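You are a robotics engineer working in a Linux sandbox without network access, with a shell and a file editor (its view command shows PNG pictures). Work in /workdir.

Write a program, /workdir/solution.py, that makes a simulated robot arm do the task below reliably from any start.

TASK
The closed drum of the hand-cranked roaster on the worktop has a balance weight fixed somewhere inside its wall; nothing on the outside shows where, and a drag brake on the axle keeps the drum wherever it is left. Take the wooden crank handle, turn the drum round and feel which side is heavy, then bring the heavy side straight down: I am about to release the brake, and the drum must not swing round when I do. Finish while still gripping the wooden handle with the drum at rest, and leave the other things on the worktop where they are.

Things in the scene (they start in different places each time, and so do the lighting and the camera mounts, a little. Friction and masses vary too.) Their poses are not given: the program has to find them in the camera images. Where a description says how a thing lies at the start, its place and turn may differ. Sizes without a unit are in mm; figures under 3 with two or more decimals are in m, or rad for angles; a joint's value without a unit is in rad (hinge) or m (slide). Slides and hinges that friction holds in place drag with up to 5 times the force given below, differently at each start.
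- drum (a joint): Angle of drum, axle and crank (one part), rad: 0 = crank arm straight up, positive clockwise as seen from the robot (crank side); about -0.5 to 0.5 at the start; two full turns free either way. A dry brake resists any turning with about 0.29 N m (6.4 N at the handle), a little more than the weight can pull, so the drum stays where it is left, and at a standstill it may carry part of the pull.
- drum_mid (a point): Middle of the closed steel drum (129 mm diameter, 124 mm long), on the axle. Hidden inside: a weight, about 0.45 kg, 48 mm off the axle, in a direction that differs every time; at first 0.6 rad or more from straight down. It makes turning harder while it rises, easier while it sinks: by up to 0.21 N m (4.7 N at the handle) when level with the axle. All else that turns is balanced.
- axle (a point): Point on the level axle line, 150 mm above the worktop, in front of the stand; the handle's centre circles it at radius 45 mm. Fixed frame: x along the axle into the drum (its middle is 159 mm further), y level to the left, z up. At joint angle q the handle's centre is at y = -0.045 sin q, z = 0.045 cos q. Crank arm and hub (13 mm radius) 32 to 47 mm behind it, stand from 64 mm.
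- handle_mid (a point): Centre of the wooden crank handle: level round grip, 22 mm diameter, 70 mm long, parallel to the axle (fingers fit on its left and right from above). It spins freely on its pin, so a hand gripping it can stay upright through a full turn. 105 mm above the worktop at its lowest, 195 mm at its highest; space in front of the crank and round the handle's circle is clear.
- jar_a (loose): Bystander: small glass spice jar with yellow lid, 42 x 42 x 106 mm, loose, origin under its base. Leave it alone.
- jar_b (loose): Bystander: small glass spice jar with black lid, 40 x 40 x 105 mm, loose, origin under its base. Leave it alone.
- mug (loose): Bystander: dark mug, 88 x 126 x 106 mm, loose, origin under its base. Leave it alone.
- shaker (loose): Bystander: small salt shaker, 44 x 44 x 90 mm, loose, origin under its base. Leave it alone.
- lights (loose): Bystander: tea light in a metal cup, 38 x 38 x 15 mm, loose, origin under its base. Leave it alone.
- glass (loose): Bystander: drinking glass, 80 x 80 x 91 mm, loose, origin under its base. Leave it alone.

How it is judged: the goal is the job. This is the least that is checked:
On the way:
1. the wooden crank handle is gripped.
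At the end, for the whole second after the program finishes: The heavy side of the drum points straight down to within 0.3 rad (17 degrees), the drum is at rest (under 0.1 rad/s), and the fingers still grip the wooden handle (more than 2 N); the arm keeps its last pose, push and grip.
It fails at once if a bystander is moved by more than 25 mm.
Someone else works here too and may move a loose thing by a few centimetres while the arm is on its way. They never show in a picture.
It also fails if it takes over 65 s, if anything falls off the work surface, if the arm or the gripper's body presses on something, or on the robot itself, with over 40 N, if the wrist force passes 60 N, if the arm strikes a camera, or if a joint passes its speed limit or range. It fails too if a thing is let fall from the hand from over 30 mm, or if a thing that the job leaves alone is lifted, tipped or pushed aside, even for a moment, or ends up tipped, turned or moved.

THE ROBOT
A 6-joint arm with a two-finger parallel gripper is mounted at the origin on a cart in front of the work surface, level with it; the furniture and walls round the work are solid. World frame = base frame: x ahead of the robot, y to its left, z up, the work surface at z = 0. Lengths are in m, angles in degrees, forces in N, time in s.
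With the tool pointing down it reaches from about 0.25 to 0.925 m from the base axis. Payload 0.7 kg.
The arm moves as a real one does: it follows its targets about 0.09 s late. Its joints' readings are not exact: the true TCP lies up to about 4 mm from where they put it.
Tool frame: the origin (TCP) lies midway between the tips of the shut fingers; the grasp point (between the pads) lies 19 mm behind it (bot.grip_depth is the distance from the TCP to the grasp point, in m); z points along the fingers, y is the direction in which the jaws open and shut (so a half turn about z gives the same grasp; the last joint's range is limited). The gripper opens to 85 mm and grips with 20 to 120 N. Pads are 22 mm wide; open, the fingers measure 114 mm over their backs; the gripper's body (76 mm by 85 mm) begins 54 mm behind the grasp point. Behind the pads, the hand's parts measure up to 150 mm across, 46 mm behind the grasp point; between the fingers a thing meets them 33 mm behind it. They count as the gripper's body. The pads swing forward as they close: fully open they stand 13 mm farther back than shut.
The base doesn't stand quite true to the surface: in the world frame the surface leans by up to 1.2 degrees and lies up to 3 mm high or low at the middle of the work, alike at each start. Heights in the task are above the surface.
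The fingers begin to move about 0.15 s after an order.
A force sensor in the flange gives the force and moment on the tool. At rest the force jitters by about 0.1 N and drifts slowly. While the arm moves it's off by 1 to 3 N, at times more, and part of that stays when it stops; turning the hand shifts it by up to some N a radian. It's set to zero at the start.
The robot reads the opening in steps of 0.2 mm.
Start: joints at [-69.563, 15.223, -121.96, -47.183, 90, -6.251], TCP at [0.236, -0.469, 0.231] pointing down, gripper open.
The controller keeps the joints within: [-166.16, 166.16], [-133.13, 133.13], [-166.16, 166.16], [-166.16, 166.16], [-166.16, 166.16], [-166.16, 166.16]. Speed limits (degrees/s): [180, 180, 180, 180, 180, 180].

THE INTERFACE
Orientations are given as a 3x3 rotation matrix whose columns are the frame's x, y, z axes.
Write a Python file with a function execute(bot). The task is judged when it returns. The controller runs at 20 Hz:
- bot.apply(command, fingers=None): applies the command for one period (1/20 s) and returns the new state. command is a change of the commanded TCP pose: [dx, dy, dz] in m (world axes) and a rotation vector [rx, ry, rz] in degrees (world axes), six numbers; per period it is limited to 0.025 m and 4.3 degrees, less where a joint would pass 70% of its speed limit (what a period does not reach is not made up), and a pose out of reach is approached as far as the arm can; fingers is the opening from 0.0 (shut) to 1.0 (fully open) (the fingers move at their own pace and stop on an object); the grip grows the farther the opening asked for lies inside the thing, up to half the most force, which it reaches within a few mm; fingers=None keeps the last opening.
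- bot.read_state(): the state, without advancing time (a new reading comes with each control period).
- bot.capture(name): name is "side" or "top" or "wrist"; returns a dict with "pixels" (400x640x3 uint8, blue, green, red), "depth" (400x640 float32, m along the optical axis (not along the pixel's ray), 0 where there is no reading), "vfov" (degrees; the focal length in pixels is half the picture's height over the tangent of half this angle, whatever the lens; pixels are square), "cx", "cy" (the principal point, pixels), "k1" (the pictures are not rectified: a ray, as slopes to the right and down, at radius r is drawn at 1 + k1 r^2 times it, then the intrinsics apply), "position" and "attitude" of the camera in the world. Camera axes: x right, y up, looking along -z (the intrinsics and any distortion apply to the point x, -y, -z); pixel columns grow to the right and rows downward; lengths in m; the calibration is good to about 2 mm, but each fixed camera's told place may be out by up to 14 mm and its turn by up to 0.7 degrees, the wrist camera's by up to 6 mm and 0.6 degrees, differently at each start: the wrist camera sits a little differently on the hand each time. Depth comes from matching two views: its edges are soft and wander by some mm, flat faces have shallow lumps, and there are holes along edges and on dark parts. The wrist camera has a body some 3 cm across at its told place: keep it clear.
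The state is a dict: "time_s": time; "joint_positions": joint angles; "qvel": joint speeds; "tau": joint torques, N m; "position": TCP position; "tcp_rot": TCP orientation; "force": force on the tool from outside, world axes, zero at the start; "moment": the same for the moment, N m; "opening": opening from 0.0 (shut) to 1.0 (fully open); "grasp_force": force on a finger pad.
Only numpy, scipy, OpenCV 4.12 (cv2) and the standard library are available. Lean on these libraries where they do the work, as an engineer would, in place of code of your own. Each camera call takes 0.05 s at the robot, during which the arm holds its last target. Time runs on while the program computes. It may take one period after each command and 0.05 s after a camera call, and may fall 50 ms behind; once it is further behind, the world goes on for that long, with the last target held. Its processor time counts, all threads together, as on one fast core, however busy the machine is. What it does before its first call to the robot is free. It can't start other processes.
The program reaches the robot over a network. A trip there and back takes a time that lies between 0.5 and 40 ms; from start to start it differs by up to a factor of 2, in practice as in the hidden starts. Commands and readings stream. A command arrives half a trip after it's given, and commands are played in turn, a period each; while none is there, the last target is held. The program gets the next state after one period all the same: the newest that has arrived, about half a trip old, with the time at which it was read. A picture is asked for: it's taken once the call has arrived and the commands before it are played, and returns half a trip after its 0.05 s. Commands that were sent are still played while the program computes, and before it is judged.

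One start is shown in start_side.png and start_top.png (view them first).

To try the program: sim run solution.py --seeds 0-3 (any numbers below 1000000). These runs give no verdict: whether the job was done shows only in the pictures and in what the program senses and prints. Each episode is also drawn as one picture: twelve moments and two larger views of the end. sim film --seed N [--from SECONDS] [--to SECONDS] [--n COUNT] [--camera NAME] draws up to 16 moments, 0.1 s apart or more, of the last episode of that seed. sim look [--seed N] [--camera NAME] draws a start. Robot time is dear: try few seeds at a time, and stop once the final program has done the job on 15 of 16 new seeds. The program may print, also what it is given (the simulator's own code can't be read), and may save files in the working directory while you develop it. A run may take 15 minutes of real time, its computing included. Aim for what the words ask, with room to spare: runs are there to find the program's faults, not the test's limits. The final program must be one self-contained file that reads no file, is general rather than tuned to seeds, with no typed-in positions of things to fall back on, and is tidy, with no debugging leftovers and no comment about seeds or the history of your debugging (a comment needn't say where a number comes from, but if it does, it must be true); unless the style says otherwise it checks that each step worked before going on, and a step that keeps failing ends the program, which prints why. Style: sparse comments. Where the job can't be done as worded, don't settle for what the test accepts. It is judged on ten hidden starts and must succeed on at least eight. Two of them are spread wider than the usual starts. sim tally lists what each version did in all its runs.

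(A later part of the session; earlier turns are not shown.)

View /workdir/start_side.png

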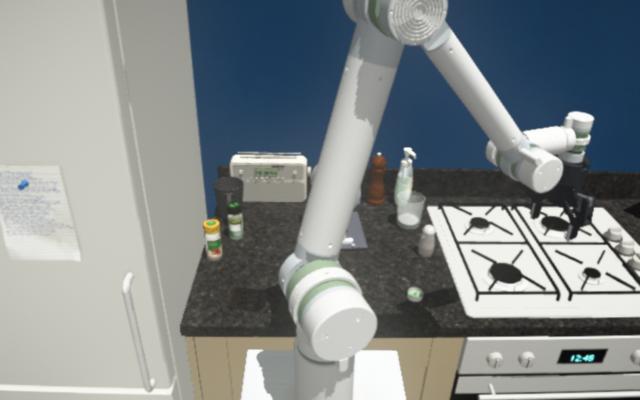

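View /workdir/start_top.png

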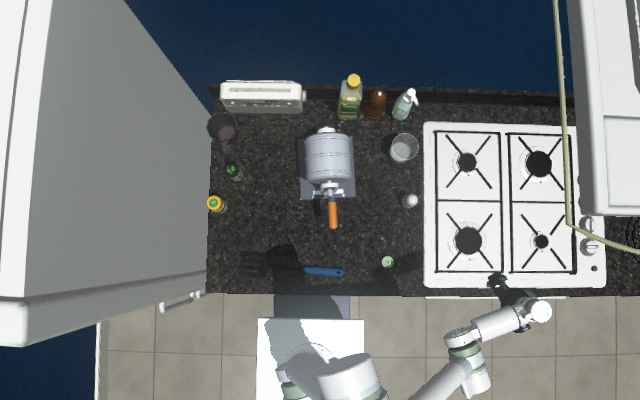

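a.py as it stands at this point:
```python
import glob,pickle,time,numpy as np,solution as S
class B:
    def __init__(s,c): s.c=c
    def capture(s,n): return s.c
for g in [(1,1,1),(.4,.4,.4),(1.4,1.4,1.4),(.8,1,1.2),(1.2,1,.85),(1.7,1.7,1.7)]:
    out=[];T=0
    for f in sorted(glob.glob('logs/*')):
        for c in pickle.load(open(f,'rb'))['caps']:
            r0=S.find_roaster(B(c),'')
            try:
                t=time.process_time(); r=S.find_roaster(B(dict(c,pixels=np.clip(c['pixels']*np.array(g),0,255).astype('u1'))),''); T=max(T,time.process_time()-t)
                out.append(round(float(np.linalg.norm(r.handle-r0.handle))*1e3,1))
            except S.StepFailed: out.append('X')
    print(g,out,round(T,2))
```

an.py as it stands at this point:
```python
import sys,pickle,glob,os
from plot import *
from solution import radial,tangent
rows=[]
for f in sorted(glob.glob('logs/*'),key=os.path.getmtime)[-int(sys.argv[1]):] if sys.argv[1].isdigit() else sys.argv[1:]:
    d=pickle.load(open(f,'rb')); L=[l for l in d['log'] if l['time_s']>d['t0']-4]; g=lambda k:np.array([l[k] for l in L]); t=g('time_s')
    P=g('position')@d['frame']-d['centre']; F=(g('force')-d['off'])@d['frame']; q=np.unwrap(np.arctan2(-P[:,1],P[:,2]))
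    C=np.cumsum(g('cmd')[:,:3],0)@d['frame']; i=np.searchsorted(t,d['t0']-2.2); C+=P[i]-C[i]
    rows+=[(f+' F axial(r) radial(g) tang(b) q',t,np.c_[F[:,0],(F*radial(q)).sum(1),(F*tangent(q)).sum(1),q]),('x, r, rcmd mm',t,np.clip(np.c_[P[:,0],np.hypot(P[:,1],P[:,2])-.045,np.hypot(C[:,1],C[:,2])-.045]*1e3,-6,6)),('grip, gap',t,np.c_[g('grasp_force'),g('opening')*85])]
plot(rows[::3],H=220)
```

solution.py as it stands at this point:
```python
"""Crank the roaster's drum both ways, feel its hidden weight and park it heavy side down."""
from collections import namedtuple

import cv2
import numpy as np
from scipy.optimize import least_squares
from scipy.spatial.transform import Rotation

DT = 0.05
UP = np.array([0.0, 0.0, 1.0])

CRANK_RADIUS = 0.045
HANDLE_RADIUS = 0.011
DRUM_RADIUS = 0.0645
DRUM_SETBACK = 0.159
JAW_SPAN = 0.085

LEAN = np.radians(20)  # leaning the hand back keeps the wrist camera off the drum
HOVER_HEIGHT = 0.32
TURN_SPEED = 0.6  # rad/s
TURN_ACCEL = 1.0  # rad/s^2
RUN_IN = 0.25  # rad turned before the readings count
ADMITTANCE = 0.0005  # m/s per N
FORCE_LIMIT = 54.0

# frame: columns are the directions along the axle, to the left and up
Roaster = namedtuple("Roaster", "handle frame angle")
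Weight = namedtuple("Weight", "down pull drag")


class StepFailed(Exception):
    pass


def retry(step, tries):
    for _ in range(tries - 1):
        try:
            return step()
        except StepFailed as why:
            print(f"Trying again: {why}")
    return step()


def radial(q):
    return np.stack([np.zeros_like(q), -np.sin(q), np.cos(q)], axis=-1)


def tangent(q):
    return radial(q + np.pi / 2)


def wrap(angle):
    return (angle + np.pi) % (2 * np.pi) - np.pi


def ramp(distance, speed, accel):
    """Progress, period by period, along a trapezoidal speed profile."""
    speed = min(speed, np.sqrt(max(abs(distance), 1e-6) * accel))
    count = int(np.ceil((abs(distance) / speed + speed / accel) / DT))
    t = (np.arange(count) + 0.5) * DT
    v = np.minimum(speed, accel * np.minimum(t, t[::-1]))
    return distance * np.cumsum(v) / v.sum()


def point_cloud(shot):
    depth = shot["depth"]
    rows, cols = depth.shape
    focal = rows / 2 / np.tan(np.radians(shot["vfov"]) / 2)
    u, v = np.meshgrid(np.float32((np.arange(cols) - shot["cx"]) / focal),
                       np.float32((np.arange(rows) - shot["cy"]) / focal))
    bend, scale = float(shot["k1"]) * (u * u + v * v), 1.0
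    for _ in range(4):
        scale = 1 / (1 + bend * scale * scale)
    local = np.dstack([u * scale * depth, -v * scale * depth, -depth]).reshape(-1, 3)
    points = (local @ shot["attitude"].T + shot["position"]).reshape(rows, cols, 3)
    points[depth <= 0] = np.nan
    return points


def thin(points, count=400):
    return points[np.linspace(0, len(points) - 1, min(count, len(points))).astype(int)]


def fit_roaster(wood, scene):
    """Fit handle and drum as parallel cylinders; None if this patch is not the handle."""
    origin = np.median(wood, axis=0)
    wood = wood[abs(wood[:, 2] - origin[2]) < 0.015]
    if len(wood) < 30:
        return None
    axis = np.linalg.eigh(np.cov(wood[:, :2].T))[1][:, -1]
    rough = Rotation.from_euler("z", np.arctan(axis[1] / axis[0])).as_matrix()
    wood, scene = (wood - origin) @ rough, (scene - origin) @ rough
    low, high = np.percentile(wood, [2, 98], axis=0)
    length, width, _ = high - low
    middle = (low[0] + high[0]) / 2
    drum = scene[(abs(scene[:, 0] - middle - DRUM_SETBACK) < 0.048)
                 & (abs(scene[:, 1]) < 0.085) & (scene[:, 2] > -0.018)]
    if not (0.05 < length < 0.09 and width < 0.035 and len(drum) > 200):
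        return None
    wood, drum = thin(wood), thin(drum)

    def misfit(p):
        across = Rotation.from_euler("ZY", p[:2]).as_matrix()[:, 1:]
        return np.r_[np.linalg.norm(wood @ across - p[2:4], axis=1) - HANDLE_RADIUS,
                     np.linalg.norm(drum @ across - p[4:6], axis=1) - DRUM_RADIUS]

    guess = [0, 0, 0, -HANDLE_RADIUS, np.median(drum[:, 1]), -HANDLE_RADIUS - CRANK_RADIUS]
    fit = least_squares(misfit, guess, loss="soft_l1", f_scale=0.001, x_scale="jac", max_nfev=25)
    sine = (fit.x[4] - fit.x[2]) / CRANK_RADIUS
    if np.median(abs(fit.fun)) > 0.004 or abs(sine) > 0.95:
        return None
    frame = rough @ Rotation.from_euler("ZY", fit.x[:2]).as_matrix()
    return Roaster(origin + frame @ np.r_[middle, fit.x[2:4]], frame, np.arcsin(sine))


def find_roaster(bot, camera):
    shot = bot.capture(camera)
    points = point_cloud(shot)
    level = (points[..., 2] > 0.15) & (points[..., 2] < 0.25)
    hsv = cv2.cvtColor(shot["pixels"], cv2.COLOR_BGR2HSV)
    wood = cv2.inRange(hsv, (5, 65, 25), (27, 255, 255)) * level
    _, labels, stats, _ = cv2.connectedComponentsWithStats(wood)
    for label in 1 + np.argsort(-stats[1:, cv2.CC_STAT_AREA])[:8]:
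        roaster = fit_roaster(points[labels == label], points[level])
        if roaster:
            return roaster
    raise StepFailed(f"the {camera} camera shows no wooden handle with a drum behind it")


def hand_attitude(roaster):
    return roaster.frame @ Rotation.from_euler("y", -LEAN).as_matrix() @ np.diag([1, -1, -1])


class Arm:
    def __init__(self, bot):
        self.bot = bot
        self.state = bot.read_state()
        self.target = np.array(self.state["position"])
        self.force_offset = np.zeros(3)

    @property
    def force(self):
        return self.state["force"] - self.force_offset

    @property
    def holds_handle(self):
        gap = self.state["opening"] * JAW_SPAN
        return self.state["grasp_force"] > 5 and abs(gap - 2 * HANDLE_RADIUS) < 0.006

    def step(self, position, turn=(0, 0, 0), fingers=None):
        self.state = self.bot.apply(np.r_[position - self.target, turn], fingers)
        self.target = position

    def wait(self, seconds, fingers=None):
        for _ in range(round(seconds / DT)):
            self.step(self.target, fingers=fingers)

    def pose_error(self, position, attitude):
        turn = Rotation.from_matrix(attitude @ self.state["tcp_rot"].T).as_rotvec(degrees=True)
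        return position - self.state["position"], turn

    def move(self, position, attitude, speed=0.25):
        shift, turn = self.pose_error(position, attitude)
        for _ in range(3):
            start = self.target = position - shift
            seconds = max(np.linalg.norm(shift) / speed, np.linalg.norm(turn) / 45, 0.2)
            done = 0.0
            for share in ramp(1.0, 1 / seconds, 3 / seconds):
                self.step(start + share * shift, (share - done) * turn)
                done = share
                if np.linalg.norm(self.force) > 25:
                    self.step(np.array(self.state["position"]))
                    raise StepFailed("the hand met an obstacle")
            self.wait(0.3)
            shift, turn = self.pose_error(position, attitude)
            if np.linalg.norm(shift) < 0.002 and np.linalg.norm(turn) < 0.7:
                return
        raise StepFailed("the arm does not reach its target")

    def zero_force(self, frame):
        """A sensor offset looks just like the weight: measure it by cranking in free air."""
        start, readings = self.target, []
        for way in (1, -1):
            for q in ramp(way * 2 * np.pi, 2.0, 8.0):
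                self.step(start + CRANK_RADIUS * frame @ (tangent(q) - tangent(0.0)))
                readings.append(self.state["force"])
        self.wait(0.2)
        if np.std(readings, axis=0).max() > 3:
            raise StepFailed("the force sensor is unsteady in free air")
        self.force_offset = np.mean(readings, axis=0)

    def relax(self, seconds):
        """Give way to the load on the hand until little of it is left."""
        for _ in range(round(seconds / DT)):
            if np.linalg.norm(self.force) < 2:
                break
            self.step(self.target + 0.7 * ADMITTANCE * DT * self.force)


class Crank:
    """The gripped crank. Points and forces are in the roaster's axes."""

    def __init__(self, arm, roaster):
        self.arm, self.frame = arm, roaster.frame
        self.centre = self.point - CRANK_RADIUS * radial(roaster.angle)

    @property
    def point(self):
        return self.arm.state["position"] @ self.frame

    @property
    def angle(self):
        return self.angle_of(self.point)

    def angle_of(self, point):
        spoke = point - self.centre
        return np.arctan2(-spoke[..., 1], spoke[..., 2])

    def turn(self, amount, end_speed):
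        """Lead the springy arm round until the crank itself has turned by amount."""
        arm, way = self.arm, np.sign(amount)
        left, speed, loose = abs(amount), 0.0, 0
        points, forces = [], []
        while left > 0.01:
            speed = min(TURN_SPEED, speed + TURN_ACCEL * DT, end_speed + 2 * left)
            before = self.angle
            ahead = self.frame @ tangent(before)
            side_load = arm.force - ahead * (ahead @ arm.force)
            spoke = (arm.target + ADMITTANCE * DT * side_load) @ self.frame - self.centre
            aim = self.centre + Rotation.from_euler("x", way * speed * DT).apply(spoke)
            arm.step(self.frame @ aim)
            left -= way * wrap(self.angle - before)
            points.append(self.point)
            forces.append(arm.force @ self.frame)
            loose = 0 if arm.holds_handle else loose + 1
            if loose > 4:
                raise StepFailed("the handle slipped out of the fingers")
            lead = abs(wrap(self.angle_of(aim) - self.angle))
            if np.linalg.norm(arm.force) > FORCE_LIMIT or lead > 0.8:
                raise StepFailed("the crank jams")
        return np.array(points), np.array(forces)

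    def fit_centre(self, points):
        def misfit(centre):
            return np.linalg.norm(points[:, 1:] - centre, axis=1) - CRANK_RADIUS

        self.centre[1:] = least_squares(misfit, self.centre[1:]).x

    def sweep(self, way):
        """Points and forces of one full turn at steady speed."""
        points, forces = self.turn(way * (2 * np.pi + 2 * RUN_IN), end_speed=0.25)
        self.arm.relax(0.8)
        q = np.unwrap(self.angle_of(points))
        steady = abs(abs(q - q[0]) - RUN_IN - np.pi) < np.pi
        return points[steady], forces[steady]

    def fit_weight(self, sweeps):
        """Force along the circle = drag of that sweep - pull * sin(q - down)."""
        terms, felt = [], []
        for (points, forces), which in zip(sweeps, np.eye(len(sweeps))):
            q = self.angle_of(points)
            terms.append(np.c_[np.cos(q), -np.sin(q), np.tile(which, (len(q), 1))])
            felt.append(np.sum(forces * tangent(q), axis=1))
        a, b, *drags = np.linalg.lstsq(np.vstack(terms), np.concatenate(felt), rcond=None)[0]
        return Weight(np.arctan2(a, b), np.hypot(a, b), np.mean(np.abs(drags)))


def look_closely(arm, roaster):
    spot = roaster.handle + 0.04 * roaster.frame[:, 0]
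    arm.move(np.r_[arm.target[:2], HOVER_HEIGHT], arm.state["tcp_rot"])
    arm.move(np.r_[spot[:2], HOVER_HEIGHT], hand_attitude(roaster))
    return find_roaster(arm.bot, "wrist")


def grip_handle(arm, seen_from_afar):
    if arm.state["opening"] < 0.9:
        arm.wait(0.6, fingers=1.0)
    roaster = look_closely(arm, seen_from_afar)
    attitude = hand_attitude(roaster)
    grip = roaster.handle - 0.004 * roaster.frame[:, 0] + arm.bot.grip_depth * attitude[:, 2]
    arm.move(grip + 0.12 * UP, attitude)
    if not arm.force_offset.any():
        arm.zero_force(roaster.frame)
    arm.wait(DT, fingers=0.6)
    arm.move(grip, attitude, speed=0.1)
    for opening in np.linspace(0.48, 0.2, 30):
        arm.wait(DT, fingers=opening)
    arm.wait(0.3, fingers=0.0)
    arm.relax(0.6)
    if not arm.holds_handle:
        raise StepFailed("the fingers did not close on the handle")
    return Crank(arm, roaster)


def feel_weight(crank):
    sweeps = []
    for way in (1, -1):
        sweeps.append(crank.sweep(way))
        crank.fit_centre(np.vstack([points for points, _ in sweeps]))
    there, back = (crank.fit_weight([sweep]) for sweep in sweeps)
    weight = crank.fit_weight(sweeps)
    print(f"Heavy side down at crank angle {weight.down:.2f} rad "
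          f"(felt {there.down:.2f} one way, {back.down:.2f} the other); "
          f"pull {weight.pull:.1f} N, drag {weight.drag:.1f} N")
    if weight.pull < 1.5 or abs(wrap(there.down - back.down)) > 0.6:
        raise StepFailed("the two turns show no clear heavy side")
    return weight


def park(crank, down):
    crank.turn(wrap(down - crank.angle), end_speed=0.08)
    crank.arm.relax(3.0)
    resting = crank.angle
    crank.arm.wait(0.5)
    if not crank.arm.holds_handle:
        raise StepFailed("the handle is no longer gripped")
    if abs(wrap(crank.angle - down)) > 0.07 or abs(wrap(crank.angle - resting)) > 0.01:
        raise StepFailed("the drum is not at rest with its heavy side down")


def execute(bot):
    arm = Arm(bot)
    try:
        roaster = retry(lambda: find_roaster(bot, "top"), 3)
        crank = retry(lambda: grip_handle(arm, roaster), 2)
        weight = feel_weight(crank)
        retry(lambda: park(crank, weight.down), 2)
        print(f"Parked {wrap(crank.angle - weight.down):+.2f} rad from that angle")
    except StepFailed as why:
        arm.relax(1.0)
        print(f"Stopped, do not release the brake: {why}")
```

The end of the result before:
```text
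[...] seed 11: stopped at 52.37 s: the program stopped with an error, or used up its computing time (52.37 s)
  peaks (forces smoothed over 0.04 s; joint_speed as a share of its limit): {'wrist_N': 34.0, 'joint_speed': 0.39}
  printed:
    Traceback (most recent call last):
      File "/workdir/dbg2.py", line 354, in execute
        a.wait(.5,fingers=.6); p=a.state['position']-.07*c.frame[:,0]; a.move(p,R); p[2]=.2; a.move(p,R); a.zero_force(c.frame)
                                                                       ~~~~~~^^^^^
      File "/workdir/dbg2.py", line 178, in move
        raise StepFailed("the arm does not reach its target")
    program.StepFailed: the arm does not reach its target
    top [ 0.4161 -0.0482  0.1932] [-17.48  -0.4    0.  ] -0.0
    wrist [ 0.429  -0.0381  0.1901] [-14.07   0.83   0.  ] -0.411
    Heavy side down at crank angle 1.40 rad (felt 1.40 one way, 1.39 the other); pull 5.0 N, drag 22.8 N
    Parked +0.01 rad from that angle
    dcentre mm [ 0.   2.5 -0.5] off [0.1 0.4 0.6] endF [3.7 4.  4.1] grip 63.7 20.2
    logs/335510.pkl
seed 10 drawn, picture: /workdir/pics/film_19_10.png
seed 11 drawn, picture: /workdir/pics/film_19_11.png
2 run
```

```bash
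cd /workdir; cat > b.py <<'E'
import pickle,numpy as np
np.set_printoptions(precision=1,suppress=True,linewidth=200)
L=pickle.load(open('logs/337879.pkl','rb'))['log']; g=lambda k:np.array([l[k] for l in L])
C=np.cumsum(g('cmd')[:,:3],0)+g('position')[0]
for i,l in enumerate(L):
    if (l['time_s']>15 and i%3==0) or i%10==0: print(round(l['time_s'],2),l['position']*1e3,(C[i]-l['position'])*1e3,l['joint_positions'],l['force'])
import glob
for f in glob.glob('logs/*'):
    J=np.array([l['joint_positions'] for l in pickle.load(open(f,'rb'))['log']]); print(f,J.min(0),J.max(0))
E
python3 b.py
```

```text
0.11 [ 235.7 -468.8  230.8] [0.  0.  0.9] [ -69.6   15.3 -122.   -47.2   90.    -6.3] [-0.2  0.1 -0.1]
0.61 [ 235.9 -469.3  297.3] [-0.2  0.5 14.5] [ -69.6    9.1 -115.7  -34.8   90.    -6.3] [ 0.1  1.3 -0.3]
1.11 [ 235.7 -468.9  319.6] [0.4 0.9 0.4] [ -69.6    7.4 -113.4  -30.7   90.    -6.3] [-0.4  0.1 -1.1]
1.61 [ 269.8 -406.4  321.6] [11.1 21.3 -1.6] [ -64.     2.3 -120.1  -34.5   91.8  -10.3] [ 0.8 -0.8 -0.4]
2.11 [ 328.9 -297.2  322. ] [10.8 21.2 -1.8] [ -51.8   -4.3 -128.9  -40.6   94.6  -14.7] [ 2.3  0.9 -1.7]
2.61 [ 387.9 -188.1  322.3] [10.7 21.2 -2.1] [ -36.6   -6.5 -134.   -47.8   96.2  -16.1] [ 3.8 -1.8 -1. ]
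3.11 [445.7 -78.4 324.7] [11.8 20.5 -4.3] [ -20.4   -3.8 -135.2  -56.7   96.5  -16.6] [ 5.1 -3.9  1.7]
3.61 [488.5   3.3 321.8] [ 2.3  0.7 -1.5] [  -9.1    1.5 -133.3  -63.    96.2  -18. ] [5.6 0.9 0.8]
4.17 [486.8   4.2 323.7] [-13.7   3.6   2.7] [  -9.     1.1 -133.4  -62.8   96.1  -18. ] [6.7 0.3 0.1]
4.67 [448.8  12.6 335.9] [-0.8  0.5 -1.1] [  -8.5   -5.4 -136.6  -59.7   95.8  -17. ] [6.2 0.8 1.3]
5.17 [446.9  15.8 320.7] [-0.2  3.8 -9.4] [  -8.1   -3.7 -138.7  -63.6   95.6  -16.5] [ 5.3 -0.7  1.1]
5.67 [441.5  48.1 291.5] [-1.2  8.2 -1.7] [  -3.2    0.4 -142.5  -71.6   94.1  -11.9] [ 4.4 -0.5 -0.5]
6.17 [434.3  88.9 301.5] [-0.   5.3  7.9] [   3.1   -1.2 -141.3  -69.    92.1   -5.9] [6.4 1.2 0.4]
6.67 [433.  101.9 344.1] [ 1.1 -3.4  8.1] [   5.2   -6.6 -136.2  -58.7   91.4   -4. ] [5.9 1.4 0.7]
7.17 [438.5  73.8 377.4] [ 1.4 -8.5  1.7] [   0.8  -10.1 -132.   -51.    92.8   -8.2] [5.9 0.8 1.6]
7.67 [446.4  30.4 375.2] [ 0.  -5.4 -9.8] [  -5.8   -9.6 -132.2  -51.6   94.9  -14.4] [5.1 1.6 1.5]
8.18 [448.1  12.7 336.6] [-0.1  0.4 -1.8] [  -8.5   -5.5 -136.5  -59.2   95.8  -16.9] [5.4 0.  0.8]
8.68 [447.   17.3 356.7] [-0.5  7.8  8.7] [  -7.8   -7.9 -134.   -54.3   95.6  -16. ] [ 7.  1. -0.]
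9.18 [441.4  57.2 380.2] [-1.4  8.1 -1.1] [  -1.8  -10.3 -131.6  -50.1   93.7  -10.6] [ 5.4 -0.8  0.5]
9.68 [435.1  94.6 361.1] [-0.9  3.9 -8.8] [   4.    -8.4 -134.2  -55.1   91.8   -5.1] [ 5.4 -0.8  1.7]
10.18 [433.3 100.5 317.6] [ 1.  -6.3 -8.2] [   5.    -3.3 -139.5  -65.5   91.5   -4.4] [5.2 1.5 1.9]
10.68 [439.   64.6 290.8] [ 1.3 -8.3 -1. ] [  -0.6    0.5 -142.6  -72.1   93.3   -9.5] [5.8 2.  1.3]
11.18 [445.4  23.9 303.7] [ 1.2 -4.3  7.6] [  -6.9   -1.5 -140.6  -67.5   95.3  -15.3] [5.6 1.5 0.4]
11.68 [448.   12.6 335.2] [-0.   0.6 -0.4] [  -8.5   -5.4 -136.8  -59.8   95.8  -17. ] [6.5 0.3 0.4]
12.18 [449.5  12.4 329.6] [ -1.5   0.8 -12.8] [  -8.5   -4.4 -137.7  -62.1   95.8  -17. ] [5.5 1.7 1.6]
12.68 [449.3  12.4 279.9] [ -1.4   0.9 -12.2] [  -8.5    2.9 -143.2  -74.8   95.8  -17. ] [5.4 0.5 1.4]
13.18 [449.3  12.4 230.9] [-1.6  1.1 -9.6] [  -8.5   12.5 -147.9  -89.1   95.8  -17. ] [6.6 0.6 0.2]
13.68 [448.1  12.6 216.5] [-0.5  0.9 -1.1] [  -8.5   15.6 -149.1  -93.1   95.8  -17. ] [5.7 1.1 1.1]
14.18 [447.8  12.7 215.9] [-0.1  0.8 -0.5] [  -8.5   15.6 -149.1  -93.2   95.8  -17. ] [6.3 1.3 0.9]
14.68 [447.8  13.  215.9] [-0.1  0.5 -0.4] [  -8.5   15.6 -149.1  -93.2   95.8  -17. ] [6.3 0.8 0.7]
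15.03 [447.8  13.2 216. ] [-0.2  0.3 -0.5] [  -8.5   15.6 -149.1  -93.2   95.8  -17. ] [6.3 0.7 0.4]
15.18 [447.8  13.2 216. ] [-0.2  0.3 -0.5] [  -8.5   15.6 -149.1  -93.2   95.8  -17. ] [6.7 0.5 0.4]
15.32 [447.8  13.2 216. ] [-0.2  0.3 -0.5] [  -8.5   15.6 -149.1  -93.2   95.8  -17. ] [6.5 0.5 0.3]
15.47 [447.8  13.2 216. ] [-0.2  0.3 -0.5] [  -8.5   15.6 -149.1  -93.2   95.8  -17. ] [6.3 0.5 0.6]
15.62 [447.8  13.2 216. ] [-0.2  0.3 -0.5] [  -8.5   15.6 -149.1  -93.2   95.8  -17. ] [6.4 0.6 0.4]
15.68 [447.8  13.2 216. ] [-0.2  0.3 -0.5] [  -8.5   15.6 -149.1  -93.2   95.8  -17. ] [6.3 0.7 0.2]
15.78 [447.8  13.2 216. ] [-0.2  0.3 -0.5] [  -8.5   15.6 -149.1  -93.2   95.8  -17. ] [6.2 0.6 0.4]
15.93 [447.8  13.2 216. ] [-0.2  0.3 -0.5] [  -8.5   15.6 -149.1  -93.2   95.8  -17. ] [6.2 0.6 0.6]
16.07 [447.8  13.2 216. ] [-0.2  0.3 -0.5] [  -8.5   15.6 -149.1  -93.2   95.8  -17. ] [6.2 0.8 0.5]
16.18 [447.8  13.2 216. ] [-0.2  0.2  3.2] [  -8.5   15.6 -149.1  -93.2   95.8  -17. ] [6.3 0.5 0.8]
16.23 [446.9  13.4 215.4] [0.7 0.1 8.4] [  -8.5   15.5 -149.1  -92.8   95.8  -17. ] [6.8 0.  1.4]
16.38 [444.2  13.8 225.8] [ 3.3 -0.4 23.3] [  -8.5   12.4 -148.2  -88.1   95.8  -17. ] [ 6.8  1.3 -0.2]
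16.52 [444.8  13.7 256.7] [ 2.7 -0.4 29.1] [  -8.5    6.1 -145.2  -78.9   95.8  -17. ] [ 5.4  1.  -0.9]
16.68 [445.8  13.6 293. ] [ 1.6 -0.4 18. ] [  -8.5    0.1 -141.7  -69.7   95.8  -17. ] [ 5.2 -0.1  1.4]
16.82 [446.   13.6 312.7] [ 1.5 -0.4  6.8] [  -8.5   -2.8 -139.5  -64.9   95.8  -17. ] [6.1 0.1 1.5]
16.98 [446.3  13.5 316.8] [ 1.1 -0.3  2.6] [  -8.5   -3.3 -138.9  -63.7   95.8  -17. ] [5.8 0.6 0. ]
17.12 [446.9  13.4 317.6] [ 0.5 -0.2  1.9] [  -8.5   -3.3 -138.8  -63.6   95.8  -17. ] [6.4 1.8 0.3]
17.18 [447.1  13.4 318.1] [ 0.4 -0.2  1.4] [  -8.5   -3.4 -138.8  -63.6   95.8  -17. ] [6.2 1.4 0.8]
17.27 [447.3  13.4 319. ] [ 0.2 -0.3  0.8] [  -8.5   -3.4 -138.7  -63.6   95.8  -17. ] [ 5.8  1.2 -0. ]
17.43 [447.6  13.3 320.3] [ 0.2 -0.4  0.6] [  -8.5   -3.5 -138.7  -63.6   95.8  -17. ] [6.2 0.5 0.4]
17.57 [448.   13.3 321.7] [ 0.1 -0.6  0. ] [  -8.5   -3.6 -138.6  -63.5   95.8  -17. ] [5.3 0.8 0.2]
17.68 [448.1  13.3 322.2] [-0.  -0.6 -0.3] [  -8.5   -3.7 -138.5  -63.5   95.8  -17. ] [5.2 1.2 0.2]
17.73 [448.1  13.3 322.4] [-0.1 -0.6 -0.5] [  -8.5   -3.7 -138.5  -63.5   95.8  -17. ] [ 5.5  0.9 -0.1]
17.88 [448.2  13.3 322.4] [-0.1 -0.6 -0.5] [  -8.5   -3.7 -138.5  -63.5   95.8  -17. ] [ 5.3  0.8 -0.2]
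18.02 [448.2  13.3 322.4] [-0.1 -0.6 -0.6] [  -8.5   -3.7 -138.5  -63.5   95.8  -17. ] [ 5.5  0.8 -0.1]
18.18 [448.2  13.  322.4] [-0.2 -0.3 -1.2] [  -8.5   -3.7 -138.5  -63.5   95.8  -17. ] [5.7 1.2 0.7]
18.32 [448.2  12.4 322.4] [-0.5  0.  -2.3] [  -8.6   -3.7 -138.5  -63.5   95.8  -17. ] [ 6.5  0.9 -0.4]
18.48 [448.2  12.1 322.4] [-0.7  0.3 -2.9] [  -8.6   -3.7 -138.5  -63.5   95.8  -17. ] [ 6.4  0.8 -0.2]
18.62 [448.2  12.  322.4] [-0.7  0.4 -2.9] [  -8.6   -3.7 -138.5  -63.5   95.8  -17. ] [6.7 1.  0.1]
18.68 [448.2  12.  322.4] [-0.7  0.4 -2.9] [  -8.6   -3.7 -138.5  -63.5   95.8  -17. ] [6.3 0.7 0.1]
18.77 [448.2  12.  322.1] [-0.8  0.4 -2.6] [  -8.6   -3.7 -138.5  -63.5   95.8  -17. ] [6.2 0.7 0.4]
logs/337879.pkl [ -69.6  -10.3 -149.1  -93.2   90.   -18.1] [   5.2   15.6 -113.4  -30.7   96.5   -4. ]
logs/366080.pkl [ -69.6   -2.9 -149.4 -120.9   90.   -32.2] [ -10.1   45.3 -113.4  -30.7  100.8   -6.3]
logs/339187.pkl [ -69.6   -7.2 -154.9 -137.2   85.7   -9.6] [   6.7   52.  -113.4  -30.7   94.    12.5]
logs/357476.pkl [ -69.6   -7.7 -158.1 -138.4   85.    -8.6] [   8.    51.5 -113.4  -30.7   94.    14.8]
logs/351826.pkl [ -69.6   -6.3 -150.5 -125.    81.1   -6.3] [  15.    47.2 -113.4  -30.7   92.4   26.3]
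logs/361943.pkl [ -69.6   -4.1 -151.3 -128.4   86.3   -7.9] [  -1.1   48.9 -113.4  -30.7   93.2   10.7]
logs/352467.pkl [ -69.6   -4.5 -153.8 -135.4   85.7   -7.8] [   2.3   51.6 -113.4  -30.7   93.2   12.3]
logs/341875.pkl [ -69.6  -10.  -159.3 -134.3   90.   -40.8] [ -16.3   49.8 -113.4  -30.7  103.5   -6.3]
logs/335510.pkl [ -69.6   -6.6 -158.2 -140.    85.    -7.7] [   1.3   53.2 -113.4  -30.7   93.1   14.5]
logs/358179.pkl [ -69.6   -5.2 -148.2 -119.6   90.   -31.4] [   1.1   45.  -113.4  -30.7  100.4   -6.3]
logs/343492.pkl [ -69.6   -4.6 -152.8 -129.6   89.2  -13.6] [  -0.7   47.6 -113.4  -30.7   94.8    2.3]
```

```bash
cd /workdir; cat > ed.py <<'E'
s=open('solution.py').read()
def rep(a,b):
    global s
    assert a in s,a; s=s.replace(a,b)
rep('np.radians(20)  # leaning the hand back keeps the wrist camera off the drum','np.radians(10)  # keeps the wrist camera off the drum without folding the elbow too far')
rep('roaster.handle + 0.04 *','roaster.handle + 0.05 *')
rep('< 0.002 and np.linalg.norm(turn) < 0.7','< 0.004 and np.linalg.norm(turn) < 1.5')
rep('''    wood = cv2.inRange(hsv, (5, 65, 25), (27, 255, 255)) * level
    _, labels, stats, _ = cv2.connectedComponentsWithStats(wood)
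    for label in 1 + np.argsort(-stats[1:, cv2.CC_STAT_AREA])[:8]:
        roaster = fit_roaster(points[labels == label], points[level])
        if roaster:
            return roaster
''','''    for saturation in (90, 60, 120):
        wood = cv2.inRange(hsv, (5, saturation, 25), (27, 255, 255)) * level
        _, labels, stats, _ = cv2.connectedComponentsWithStats(wood)
        for label in 1 + np.argsort(-stats[1:, cv2.CC_STAT_AREA])[:8]:
            roaster = fit_roaster(points[labels == label], points[level])
            if roaster:
                return roaster
''')
open('solution.py','w').write(s)
E
python3 ed.py; python3 a.py
(cat solution.py wrap.txt; tail -4 dbg.py) > dbg3.py; sim run dbg3.py --seeds 8
cat solution.py wrap.txt > dbg.py; sim run dbg.py --seeds 11-12; python3 an.py 3; python3 b.py | grep -E "335510|337879"
```

View /workdir/m.png

```text
(1, 1, 1) [0.0, 0.0, 0.0, 0.0, 0.0, 0.0, 0.0, 0.0, 0.0, 0.0, 0.0, 0.0, 0.0, 0.0, 0.0, 0.0, 0.0, 0.0, 0.0, 0.0, 0.0, 0.0] 0.13
(0.4, 0.4, 0.4) [0.2, 0.0, 0.0, 0.1, 0.0, 0.0, 0.1, 0.0, 0.0, 0.0, 0.0, 0.1, 0.0, 0.0, 0.0, 0.0, 0.1, 0.0, 0.0, 0.0, 0.0, 0.0] 0.12
(1.4, 1.4, 1.4) [0.0, 0.2, 0.0, 0.0, 1.1, 0.2, 0.0, 0.0, 0.0, 0.0, 0.0, 0.2, 0.0, 0.0, 0.0, 0.0, 0.0, 0.0, 0.0, 0.0, 0.0, 0.0] 0.13
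(0.8, 1, 1.2) [0.6, 0.2, 0.7, 0.3, 0.4, 0.2, 0.2, 0.2, 1.7, 0.2, 0.7, 0.2, 0.0, 0.3, 1.0, 0.1, 0.4, 0.1, 3.9, 0.1, 0.2, 0.3] 0.18
(1.2, 1, 0.85) [1.1, 0.8, 0.6, 0.2, 1.0, 0.7, 3.6, 7.8, 0.9, 0.1, 0.2, 0.8, 1.2, 1.7, 0.5, 0.1, 0.5, 0.3, 3.9, 0.0, 1.1, 0.1] 0.14
(1.7, 1.7, 1.7) [1.8, 0.6, 'X', 0.3, 4.1, 1.6, 15.9, 0.3, 5.6, 0.3, 1.7, 0.4, 13.3, 1.7, 0.0, 0.0, 0.0, 0.1, 'X', 0.3, 0.1, 0.0] 0.13
seed 8: ran (59.8 s)
  peaks (forces smoothed over 0.04 s; joint_speed as a share of its limit): {'wrist_N': 31.24, 'joint_speed': 0.3}
  printed:
    top [ 0.4513 -0.0032  0.2013] [9.81 0.62 0.  ] 0.496
    wrist [0.446  0.0125 0.1932] [9.27 0.76 0.  ] 0.385
    Trying again: the fingers did not close on the handle
    wrist [0.4462 0.0125 0.1932] [9.69 0.59 0.  ] 0.356
    Heavy side down at crank angle -2.74 rad (felt -2.73 one way, -2.75 the other); pull 4.9 N, drag 22.8 N
    Parked -0.00 rad from that angle
    dcentre mm [0.  0.6 0.7] off [6.5 0.9 0.3] endF [-8.6 -0.3 -5.8] grip 63.5 20.0
    logs/337879.pkl
seed 8 drawn, picture: /workdir/pics/film_20_8.png
1 run
seed 11: ran (50.58 s)
  peaks (forces smoothed over 0.04 s; joint_speed as a share of its limit): {'wrist_N': 36.23, 'joint_speed': 0.23}
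  printed:
    top [ 0.4161 -0.0481  0.1931] [-17.79  -0.39   0.  ] 0.026
    wrist [ 0.4294 -0.0381  0.1906] [-14.44   1.17   0.  ] -0.384
    Heavy side down at crank angle 1.40 rad (felt 1.41 one way, 1.39 the other); pull 5.0 N, drag 22.8 N
    Parked +0.00 rad from that angle
    dcentre mm [ 0.   1.4 -0. ] off [1.  0.2 0.5] endF [4.5 0.  4.8] grip 64.1 20.2
    logs/335510.pkl
seed 12: ran (51.53 s)
  peaks (forces smoothed over 0.04 s; joint_speed as a share of its limit): {'wrist_N': 24.6, 'joint_speed': 0.23}
  printed:
    top [0.4803 0.1102 0.1946] [-9.54 -1.21  0.  ] -0.39
    wrist [0.4777 0.0967 0.1984] [-10.19   0.67   0.  ] -0.119
    Heavy side down at crank angle -2.05 rad (felt -2.05 one way, -2.05 the other); pull 4.6 N, drag 10.7 N
    Parked -0.02 rad from that angle
    dcentre mm [ 0.  -1.8  0.7] off [ 0.2 -0.8  0.1] endF [2.9 5.3 3.2] grip 62.5 20.0
    logs/339607.pkl
seed 11 drawn, picture: /workdir/pics/film_22_11.png
seed 12 drawn, picture: /workdir/pics/film_22_12.png
2 run
logs/337879.pkl [ -69.6   -9.2 -150.2 -107.9   90.   -20.8] [   5.5   38.6 -113.4  -30.7   93.7   -3.8]
logs/335510.pkl [ -69.6   -6.3 -152.8 -111.7   87.8   -7. ] [   0.1   40.  -113.4  -30.7   91.5   14.3]
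```

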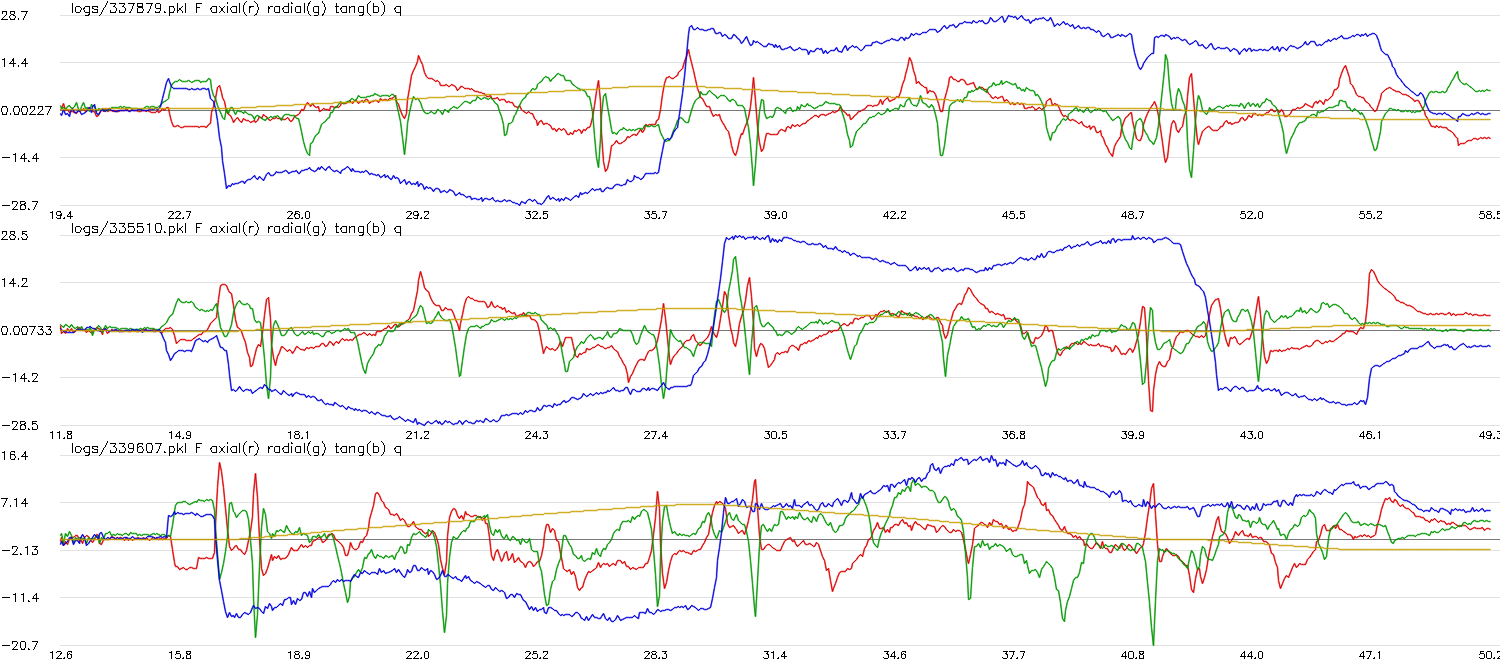

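```bash
cd /workdir; md5sum solution.py; grep -n "LEAN =\|saturation\|0.004 and" solution.py; sim run solution.py --seeds 100-107
```

```text
d7308e555d1f3e5aca25c74936044b50  solution.py
18:LEAN = np.radians(10)  # keeps the wrist camera off the drum without folding the elbow too far
121:    for saturation in (90, 60, 120):
122:        wood = cv2.inRange(hsv, (5, saturation, 25), (27, 255, 255)) * level
177:            if np.linalg.norm(shift) < 0.004 and np.linalg.norm(turn) < 1.5:
seed 100: ran (52.28 s)
  peaks (forces smoothed over 0.04 s; joint_speed as a share of its limit): {'wrist_N': 31.34, 'joint_speed': 0.23}
  printed:
    Heavy side down at crank angle 2.81 rad (felt 2.84 one way, 2.77 the other); pull 4.7 N, drag 22.9 N
    Parked -0.00 rad from that angle
seed 101: ran (50.53 s)
  peaks (forces smoothed over 0.04 s; joint_speed as a share of its limit): {'wrist_N': 25.23, 'joint_speed': 0.23}
  printed:
    Heavy side down at crank angle 1.47 rad (felt 1.46 one way, 1.48 the other); pull 5.3 N, drag 11.3 N
    Parked +0.00 rad from that angle
seed 102: ran (52.98 s)
  peaks (forces smoothed over 0.04 s; joint_speed as a share of its limit): {'wrist_N': 24.0, 'joint_speed': 0.23}
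  printed:
    Heavy side down at crank angle -3.02 rad (felt -3.00 one way, -3.03 the other); pull 5.0 N, drag 11.9 N
    Parked -0.00 rad from that angle
seed 103: ran (50.18 s)
  peaks (forces smoothed over 0.04 s; joint_speed as a share of its limit): {'wrist_N': 22.52, 'joint_speed': 0.23}
  printed:
    Heavy side down at crank angle -1.59 rad (felt -1.58 one way, -1.59 the other); pull 4.4 N, drag 15.3 N
    Parked -0.00 rad from that angle
seed 104: ran (51.48 s)
  peaks (forces smoothed over 0.04 s; joint_speed as a share of its limit): {'wrist_N': 32.5, 'joint_speed': 0.23}
  printed:
    Heavy side down at crank angle 2.16 rad (felt 2.18 one way, 2.14 the other); pull 5.0 N, drag 22.8 N
    Parked -0.00 rad from that angle
seed 105: ran (52.03 s)
  peaks (forces smoothed over 0.04 s; joint_speed as a share of its limit): {'wrist_N': 33.93, 'joint_speed': 0.23}
  printed:
    Heavy side down at crank angle -2.01 rad (felt -1.99 one way, -2.02 the other); pull 4.5 N, drag 22.7 N
    Parked -0.01 rad from that angle
seed 106: ran (50.88 s)
  peaks (forces smoothed over 0.04 s; joint_speed as a share of its limit): {'wrist_N': 23.69, 'joint_speed': 0.23}
  printed:
    Heavy side down at crank angle -1.65 rad (felt -1.65 one way, -1.64 the other); pull 5.1 N, drag 10.6 N
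    Parked -0.00 rad from that angle
seed 107: ran (49.53 s)
  peaks (forces smoothed over 0.04 s; joint_speed as a share of its limit): {'wrist_N': 21.45, 'joint_speed': 0.23}
  printed:
    Heavy side down at crank angle -1.43 rad (felt -1.44 one way, -1.43 the other); pull 4.5 N, drag 10.6 N
    Parked -0.01 rad from that angle
seed 100 drawn, picture: /workdir/pics/film_30_100.png
seed 101 drawn, picture: /workdir/pics/film_30_101.png
seed 102 drawn, picture: /workdir/pics/film_30_102.png
seed 103 drawn, picture: /workdir/pics/film_30_103.png
seed 104 drawn, picture: /workdir/pics/film_30_104.png
seed 105 drawn, picture: /workdir/pics/film_30_105.png
seed 106 drawn, picture: /workdir/pics/film_30_106.png
seed 107 drawn, picture: /workdir/pics/film_30_107.png
8 run
```

```bash
cd /workdir; sim run solution.py --seeds 108-115; sim tally; python3 -c "
import cv2,glob,numpy as np
a=[cv2.resize(cv2.imread(glob.glob(f'pics/film_*_{s}.png')[0])[675:],(600,225),interpolation=3) for s in range(100,116)]
a+=[a[0]*0]*2
cv2.imwrite('m.png',np.vstack([np.hstack(a[i:i+3]) for i in range(0,18,3)]))"
```

View /workdir/m.png

```text
seed 108: ran (49.78 s)
  peaks (forces smoothed over 0.04 s; joint_speed as a share of its limit): {'wrist_N': 34.72, 'joint_speed': 0.23}
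  printed:
    Heavy side down at crank angle -1.46 rad (felt -1.43 one way, -1.48 the other); pull 4.6 N, drag 22.8 N
    Parked -0.00 rad from that angle
seed 109: ran (52.33 s)
  peaks (forces smoothed over 0.04 s; joint_speed as a share of its limit): {'wrist_N': 35.01, 'joint_speed': 0.23}
  printed:
    Heavy side down at crank angle -1.88 rad (felt -1.87 one way, -1.89 the other); pull 5.0 N, drag 22.8 N
    Parked -0.01 rad from that angle
seed 110: ran (51.23 s)
  peaks (forces smoothed over 0.04 s; joint_speed as a share of its limit): {'wrist_N': 34.84, 'joint_speed': 0.23}
  printed:
    Heavy side down at crank angle 1.60 rad (felt 1.61 one way, 1.59 the other); pull 4.7 N, drag 22.8 N
    Parked +0.00 rad from that angle
seed 111: ran (49.93 s)
  peaks (forces smoothed over 0.04 s; joint_speed as a share of its limit): {'wrist_N': 28.64, 'joint_speed': 0.23}
  printed:
    Heavy side down at crank angle -1.57 rad (felt -1.57 one way, -1.57 the other); pull 4.4 N, drag 13.0 N
    Parked -0.01 rad from that angle
seed 112: ran (52.53 s)
  peaks (forces smoothed over 0.04 s; joint_speed as a share of its limit): {'wrist_N': 27.02, 'joint_speed': 0.23}
  printed:
    Heavy side down at crank angle -3.14 rad (felt -3.14 one way, -3.14 the other); pull 5.0 N, drag 14.4 N
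    Parked -0.00 rad from that angle
seed 113: ran (50.18 s)
  peaks (forces smoothed over 0.04 s; joint_speed as a share of its limit): {'wrist_N': 31.71, 'joint_speed': 0.23}
  printed:
    Heavy side down at crank angle 1.14 rad (felt 1.14 one way, 1.13 the other); pull 4.8 N, drag 22.7 N
    Parked -0.00 rad from that angle
seed 114: ran (51.48 s)
  peaks (forces smoothed over 0.04 s; joint_speed as a share of its limit): {'wrist_N': 28.38, 'joint_speed': 0.23}
  printed:
    Heavy side down at crank angle 2.57 rad (felt 2.58 one way, 2.57 the other); pull 4.4 N, drag 17.8 N
    Parked +0.03 rad from that angle
seed 115: ran (49.78 s)
  peaks (forces smoothed over 0.04 s; joint_speed as a share of its limit): {'wrist_N': 28.74, 'joint_speed': 0.23}
  printed:
    Heavy side down at crank angle -1.57 rad (felt -1.57 one way, -1.57 the other); pull 4.4 N, drag 19.3 N
    Parked -0.00 rad from that angle
seed 108 drawn, picture: /workdir/pics/film_38_108.png
seed 109 drawn, picture: /workdir/pics/film_38_109.png
seed 110 drawn, picture: /workdir/pics/film_38_110.png
seed 111 drawn, picture: /workdir/pics/film_38_111.png
seed 112 drawn, picture: /workdir/pics/film_38_112.png
seed 113 drawn, picture: /workdir/pics/film_38_113.png
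seed 114 drawn, picture: /workdir/pics/film_38_114.png
seed 115 drawn, picture: /workdir/pics/film_38_115.png
8 run
version 1, probe.py: 2 runs, on seeds 0-1; peak wrist force 0 N, highest fall 0 mm, largest shift of a thing to be left alone 1 mm
version 2, probe.py: 2 runs, on seeds 1-2; peak wrist force 1 N, highest fall 0 mm, largest shift of a thing to be left alone 1 mm
version 3, dbg.py: 2 runs, on seeds 1-2; peak wrist force 30 N, highest fall 0 mm, largest shift of a thing to be left alone 1 mm
version 4, dbg.py: 3 runs, on seeds 1-3; peak wrist force 49 N, highest fall 0 mm, largest shift of a thing to be left alone 1 mm
version 5, dbg.py: 3 runs, on seeds 3-5; peak wrist force 39 N, highest fall 0 mm, largest shift of a thing to be left alone 1 mm
version 6, dbg.py: 4 runs, on seeds 6-9; peak wrist force 32 N, highest fall 0 mm, largest shift of a thing to be left alone 1 mm
version 7, dbg.py: 1 runs, on seeds 8; peak wrist force 1 N, highest fall 0 mm, largest shift of a thing to be left alone 0 mm
version 8, dbg2.py: 2 runs, on seeds 10-11; peak wrist force 34 N, highest fall 0 mm, largest shift of a thing to be left alone 1 mm
version 9, dbg3.py: 1 runs, on seeds 8; peak wrist force 31 N, highest fall 0 mm, largest shift of a thing to be left alone 0 mm
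version 10, dbg.py: 2 runs, on seeds 11-12; peak wrist force 36 N, highest fall 0 mm, largest shift of a thing to be left alone 1 mm
version 11, solution.py as it stands: 16 runs, on seeds 100-115; peak wrist force 35 N, highest fall 0 mm, largest shift of a thing to be left alone 1 mm
```

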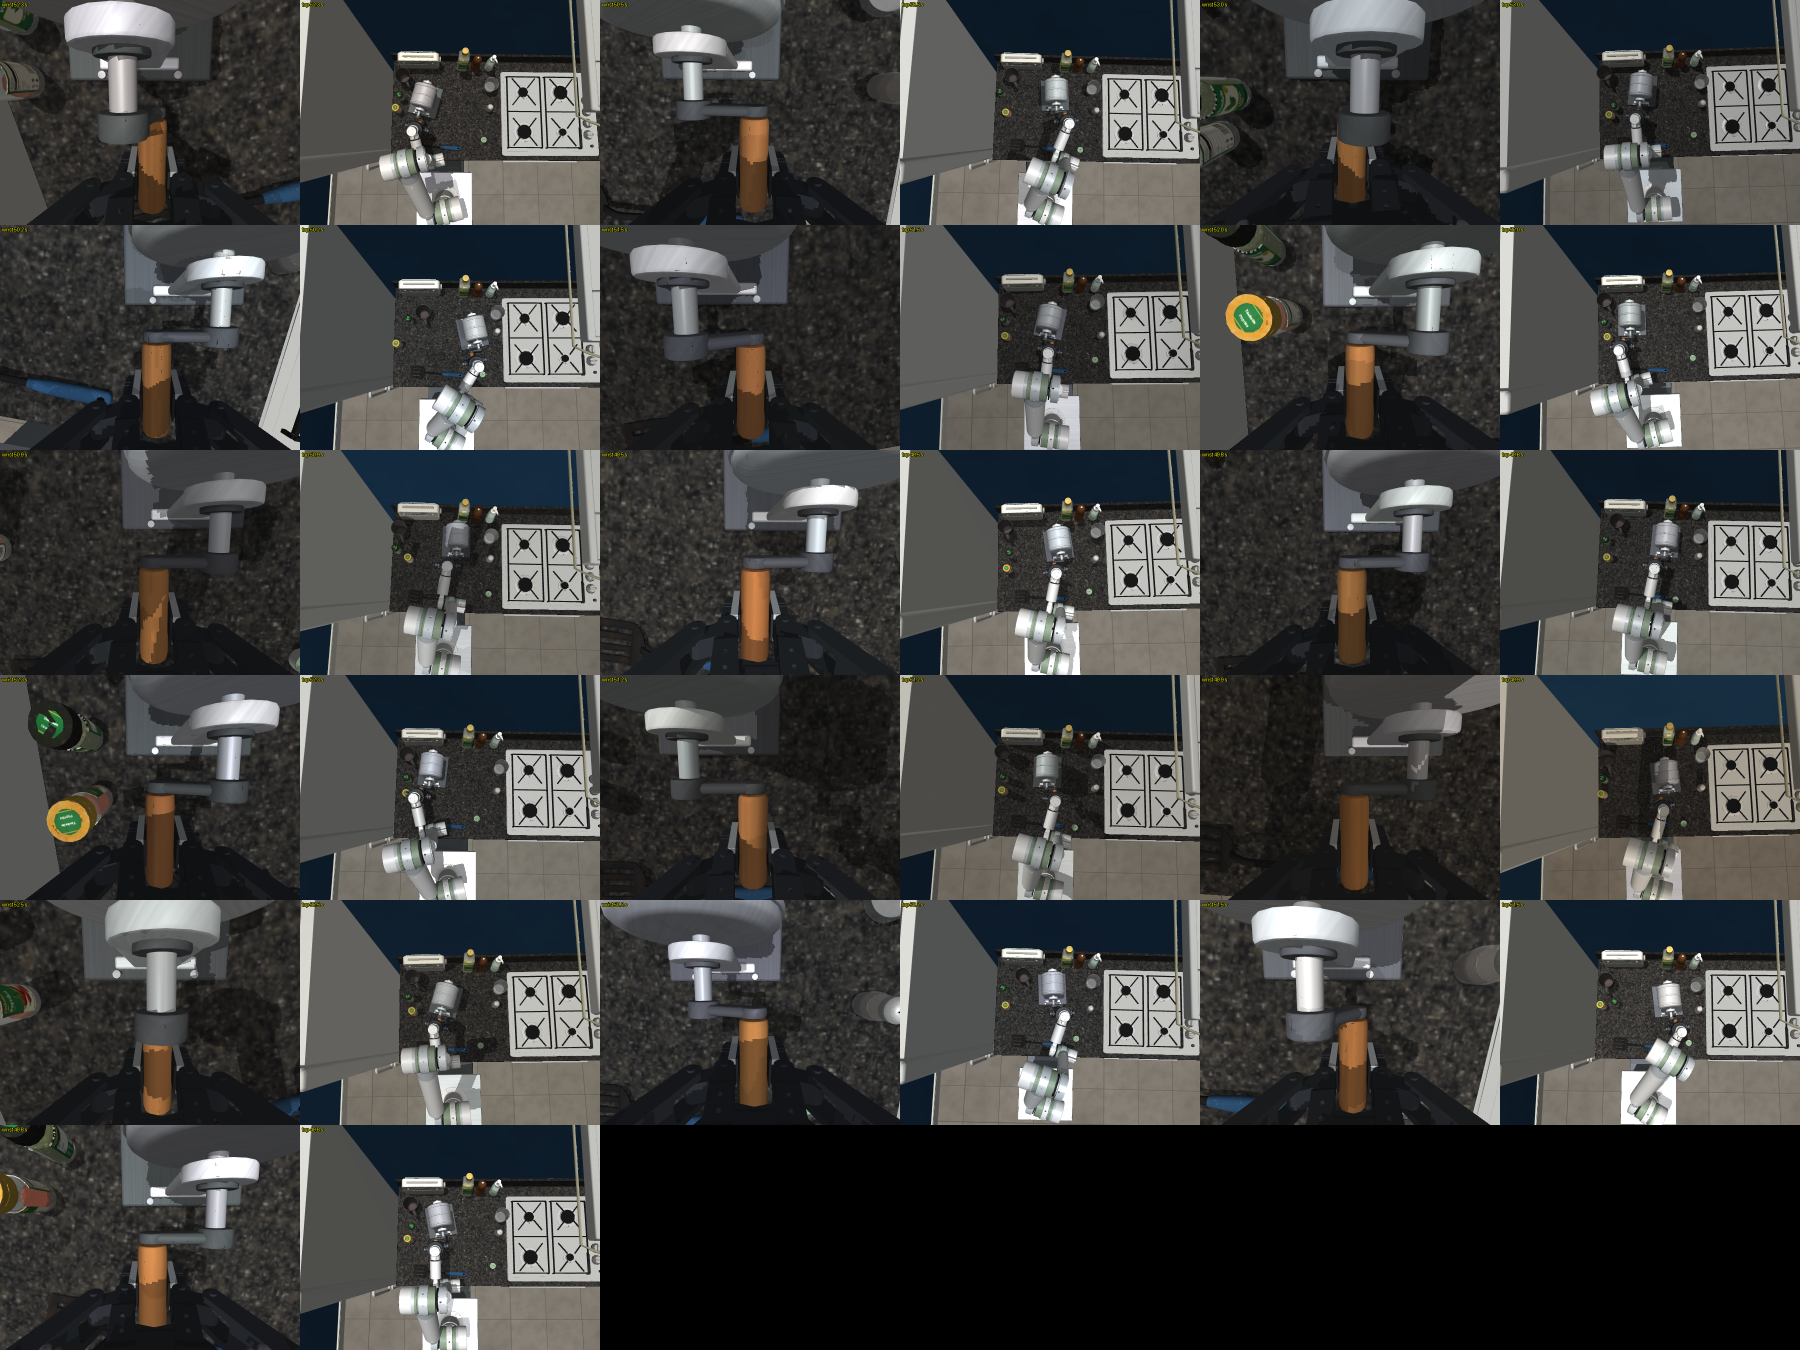

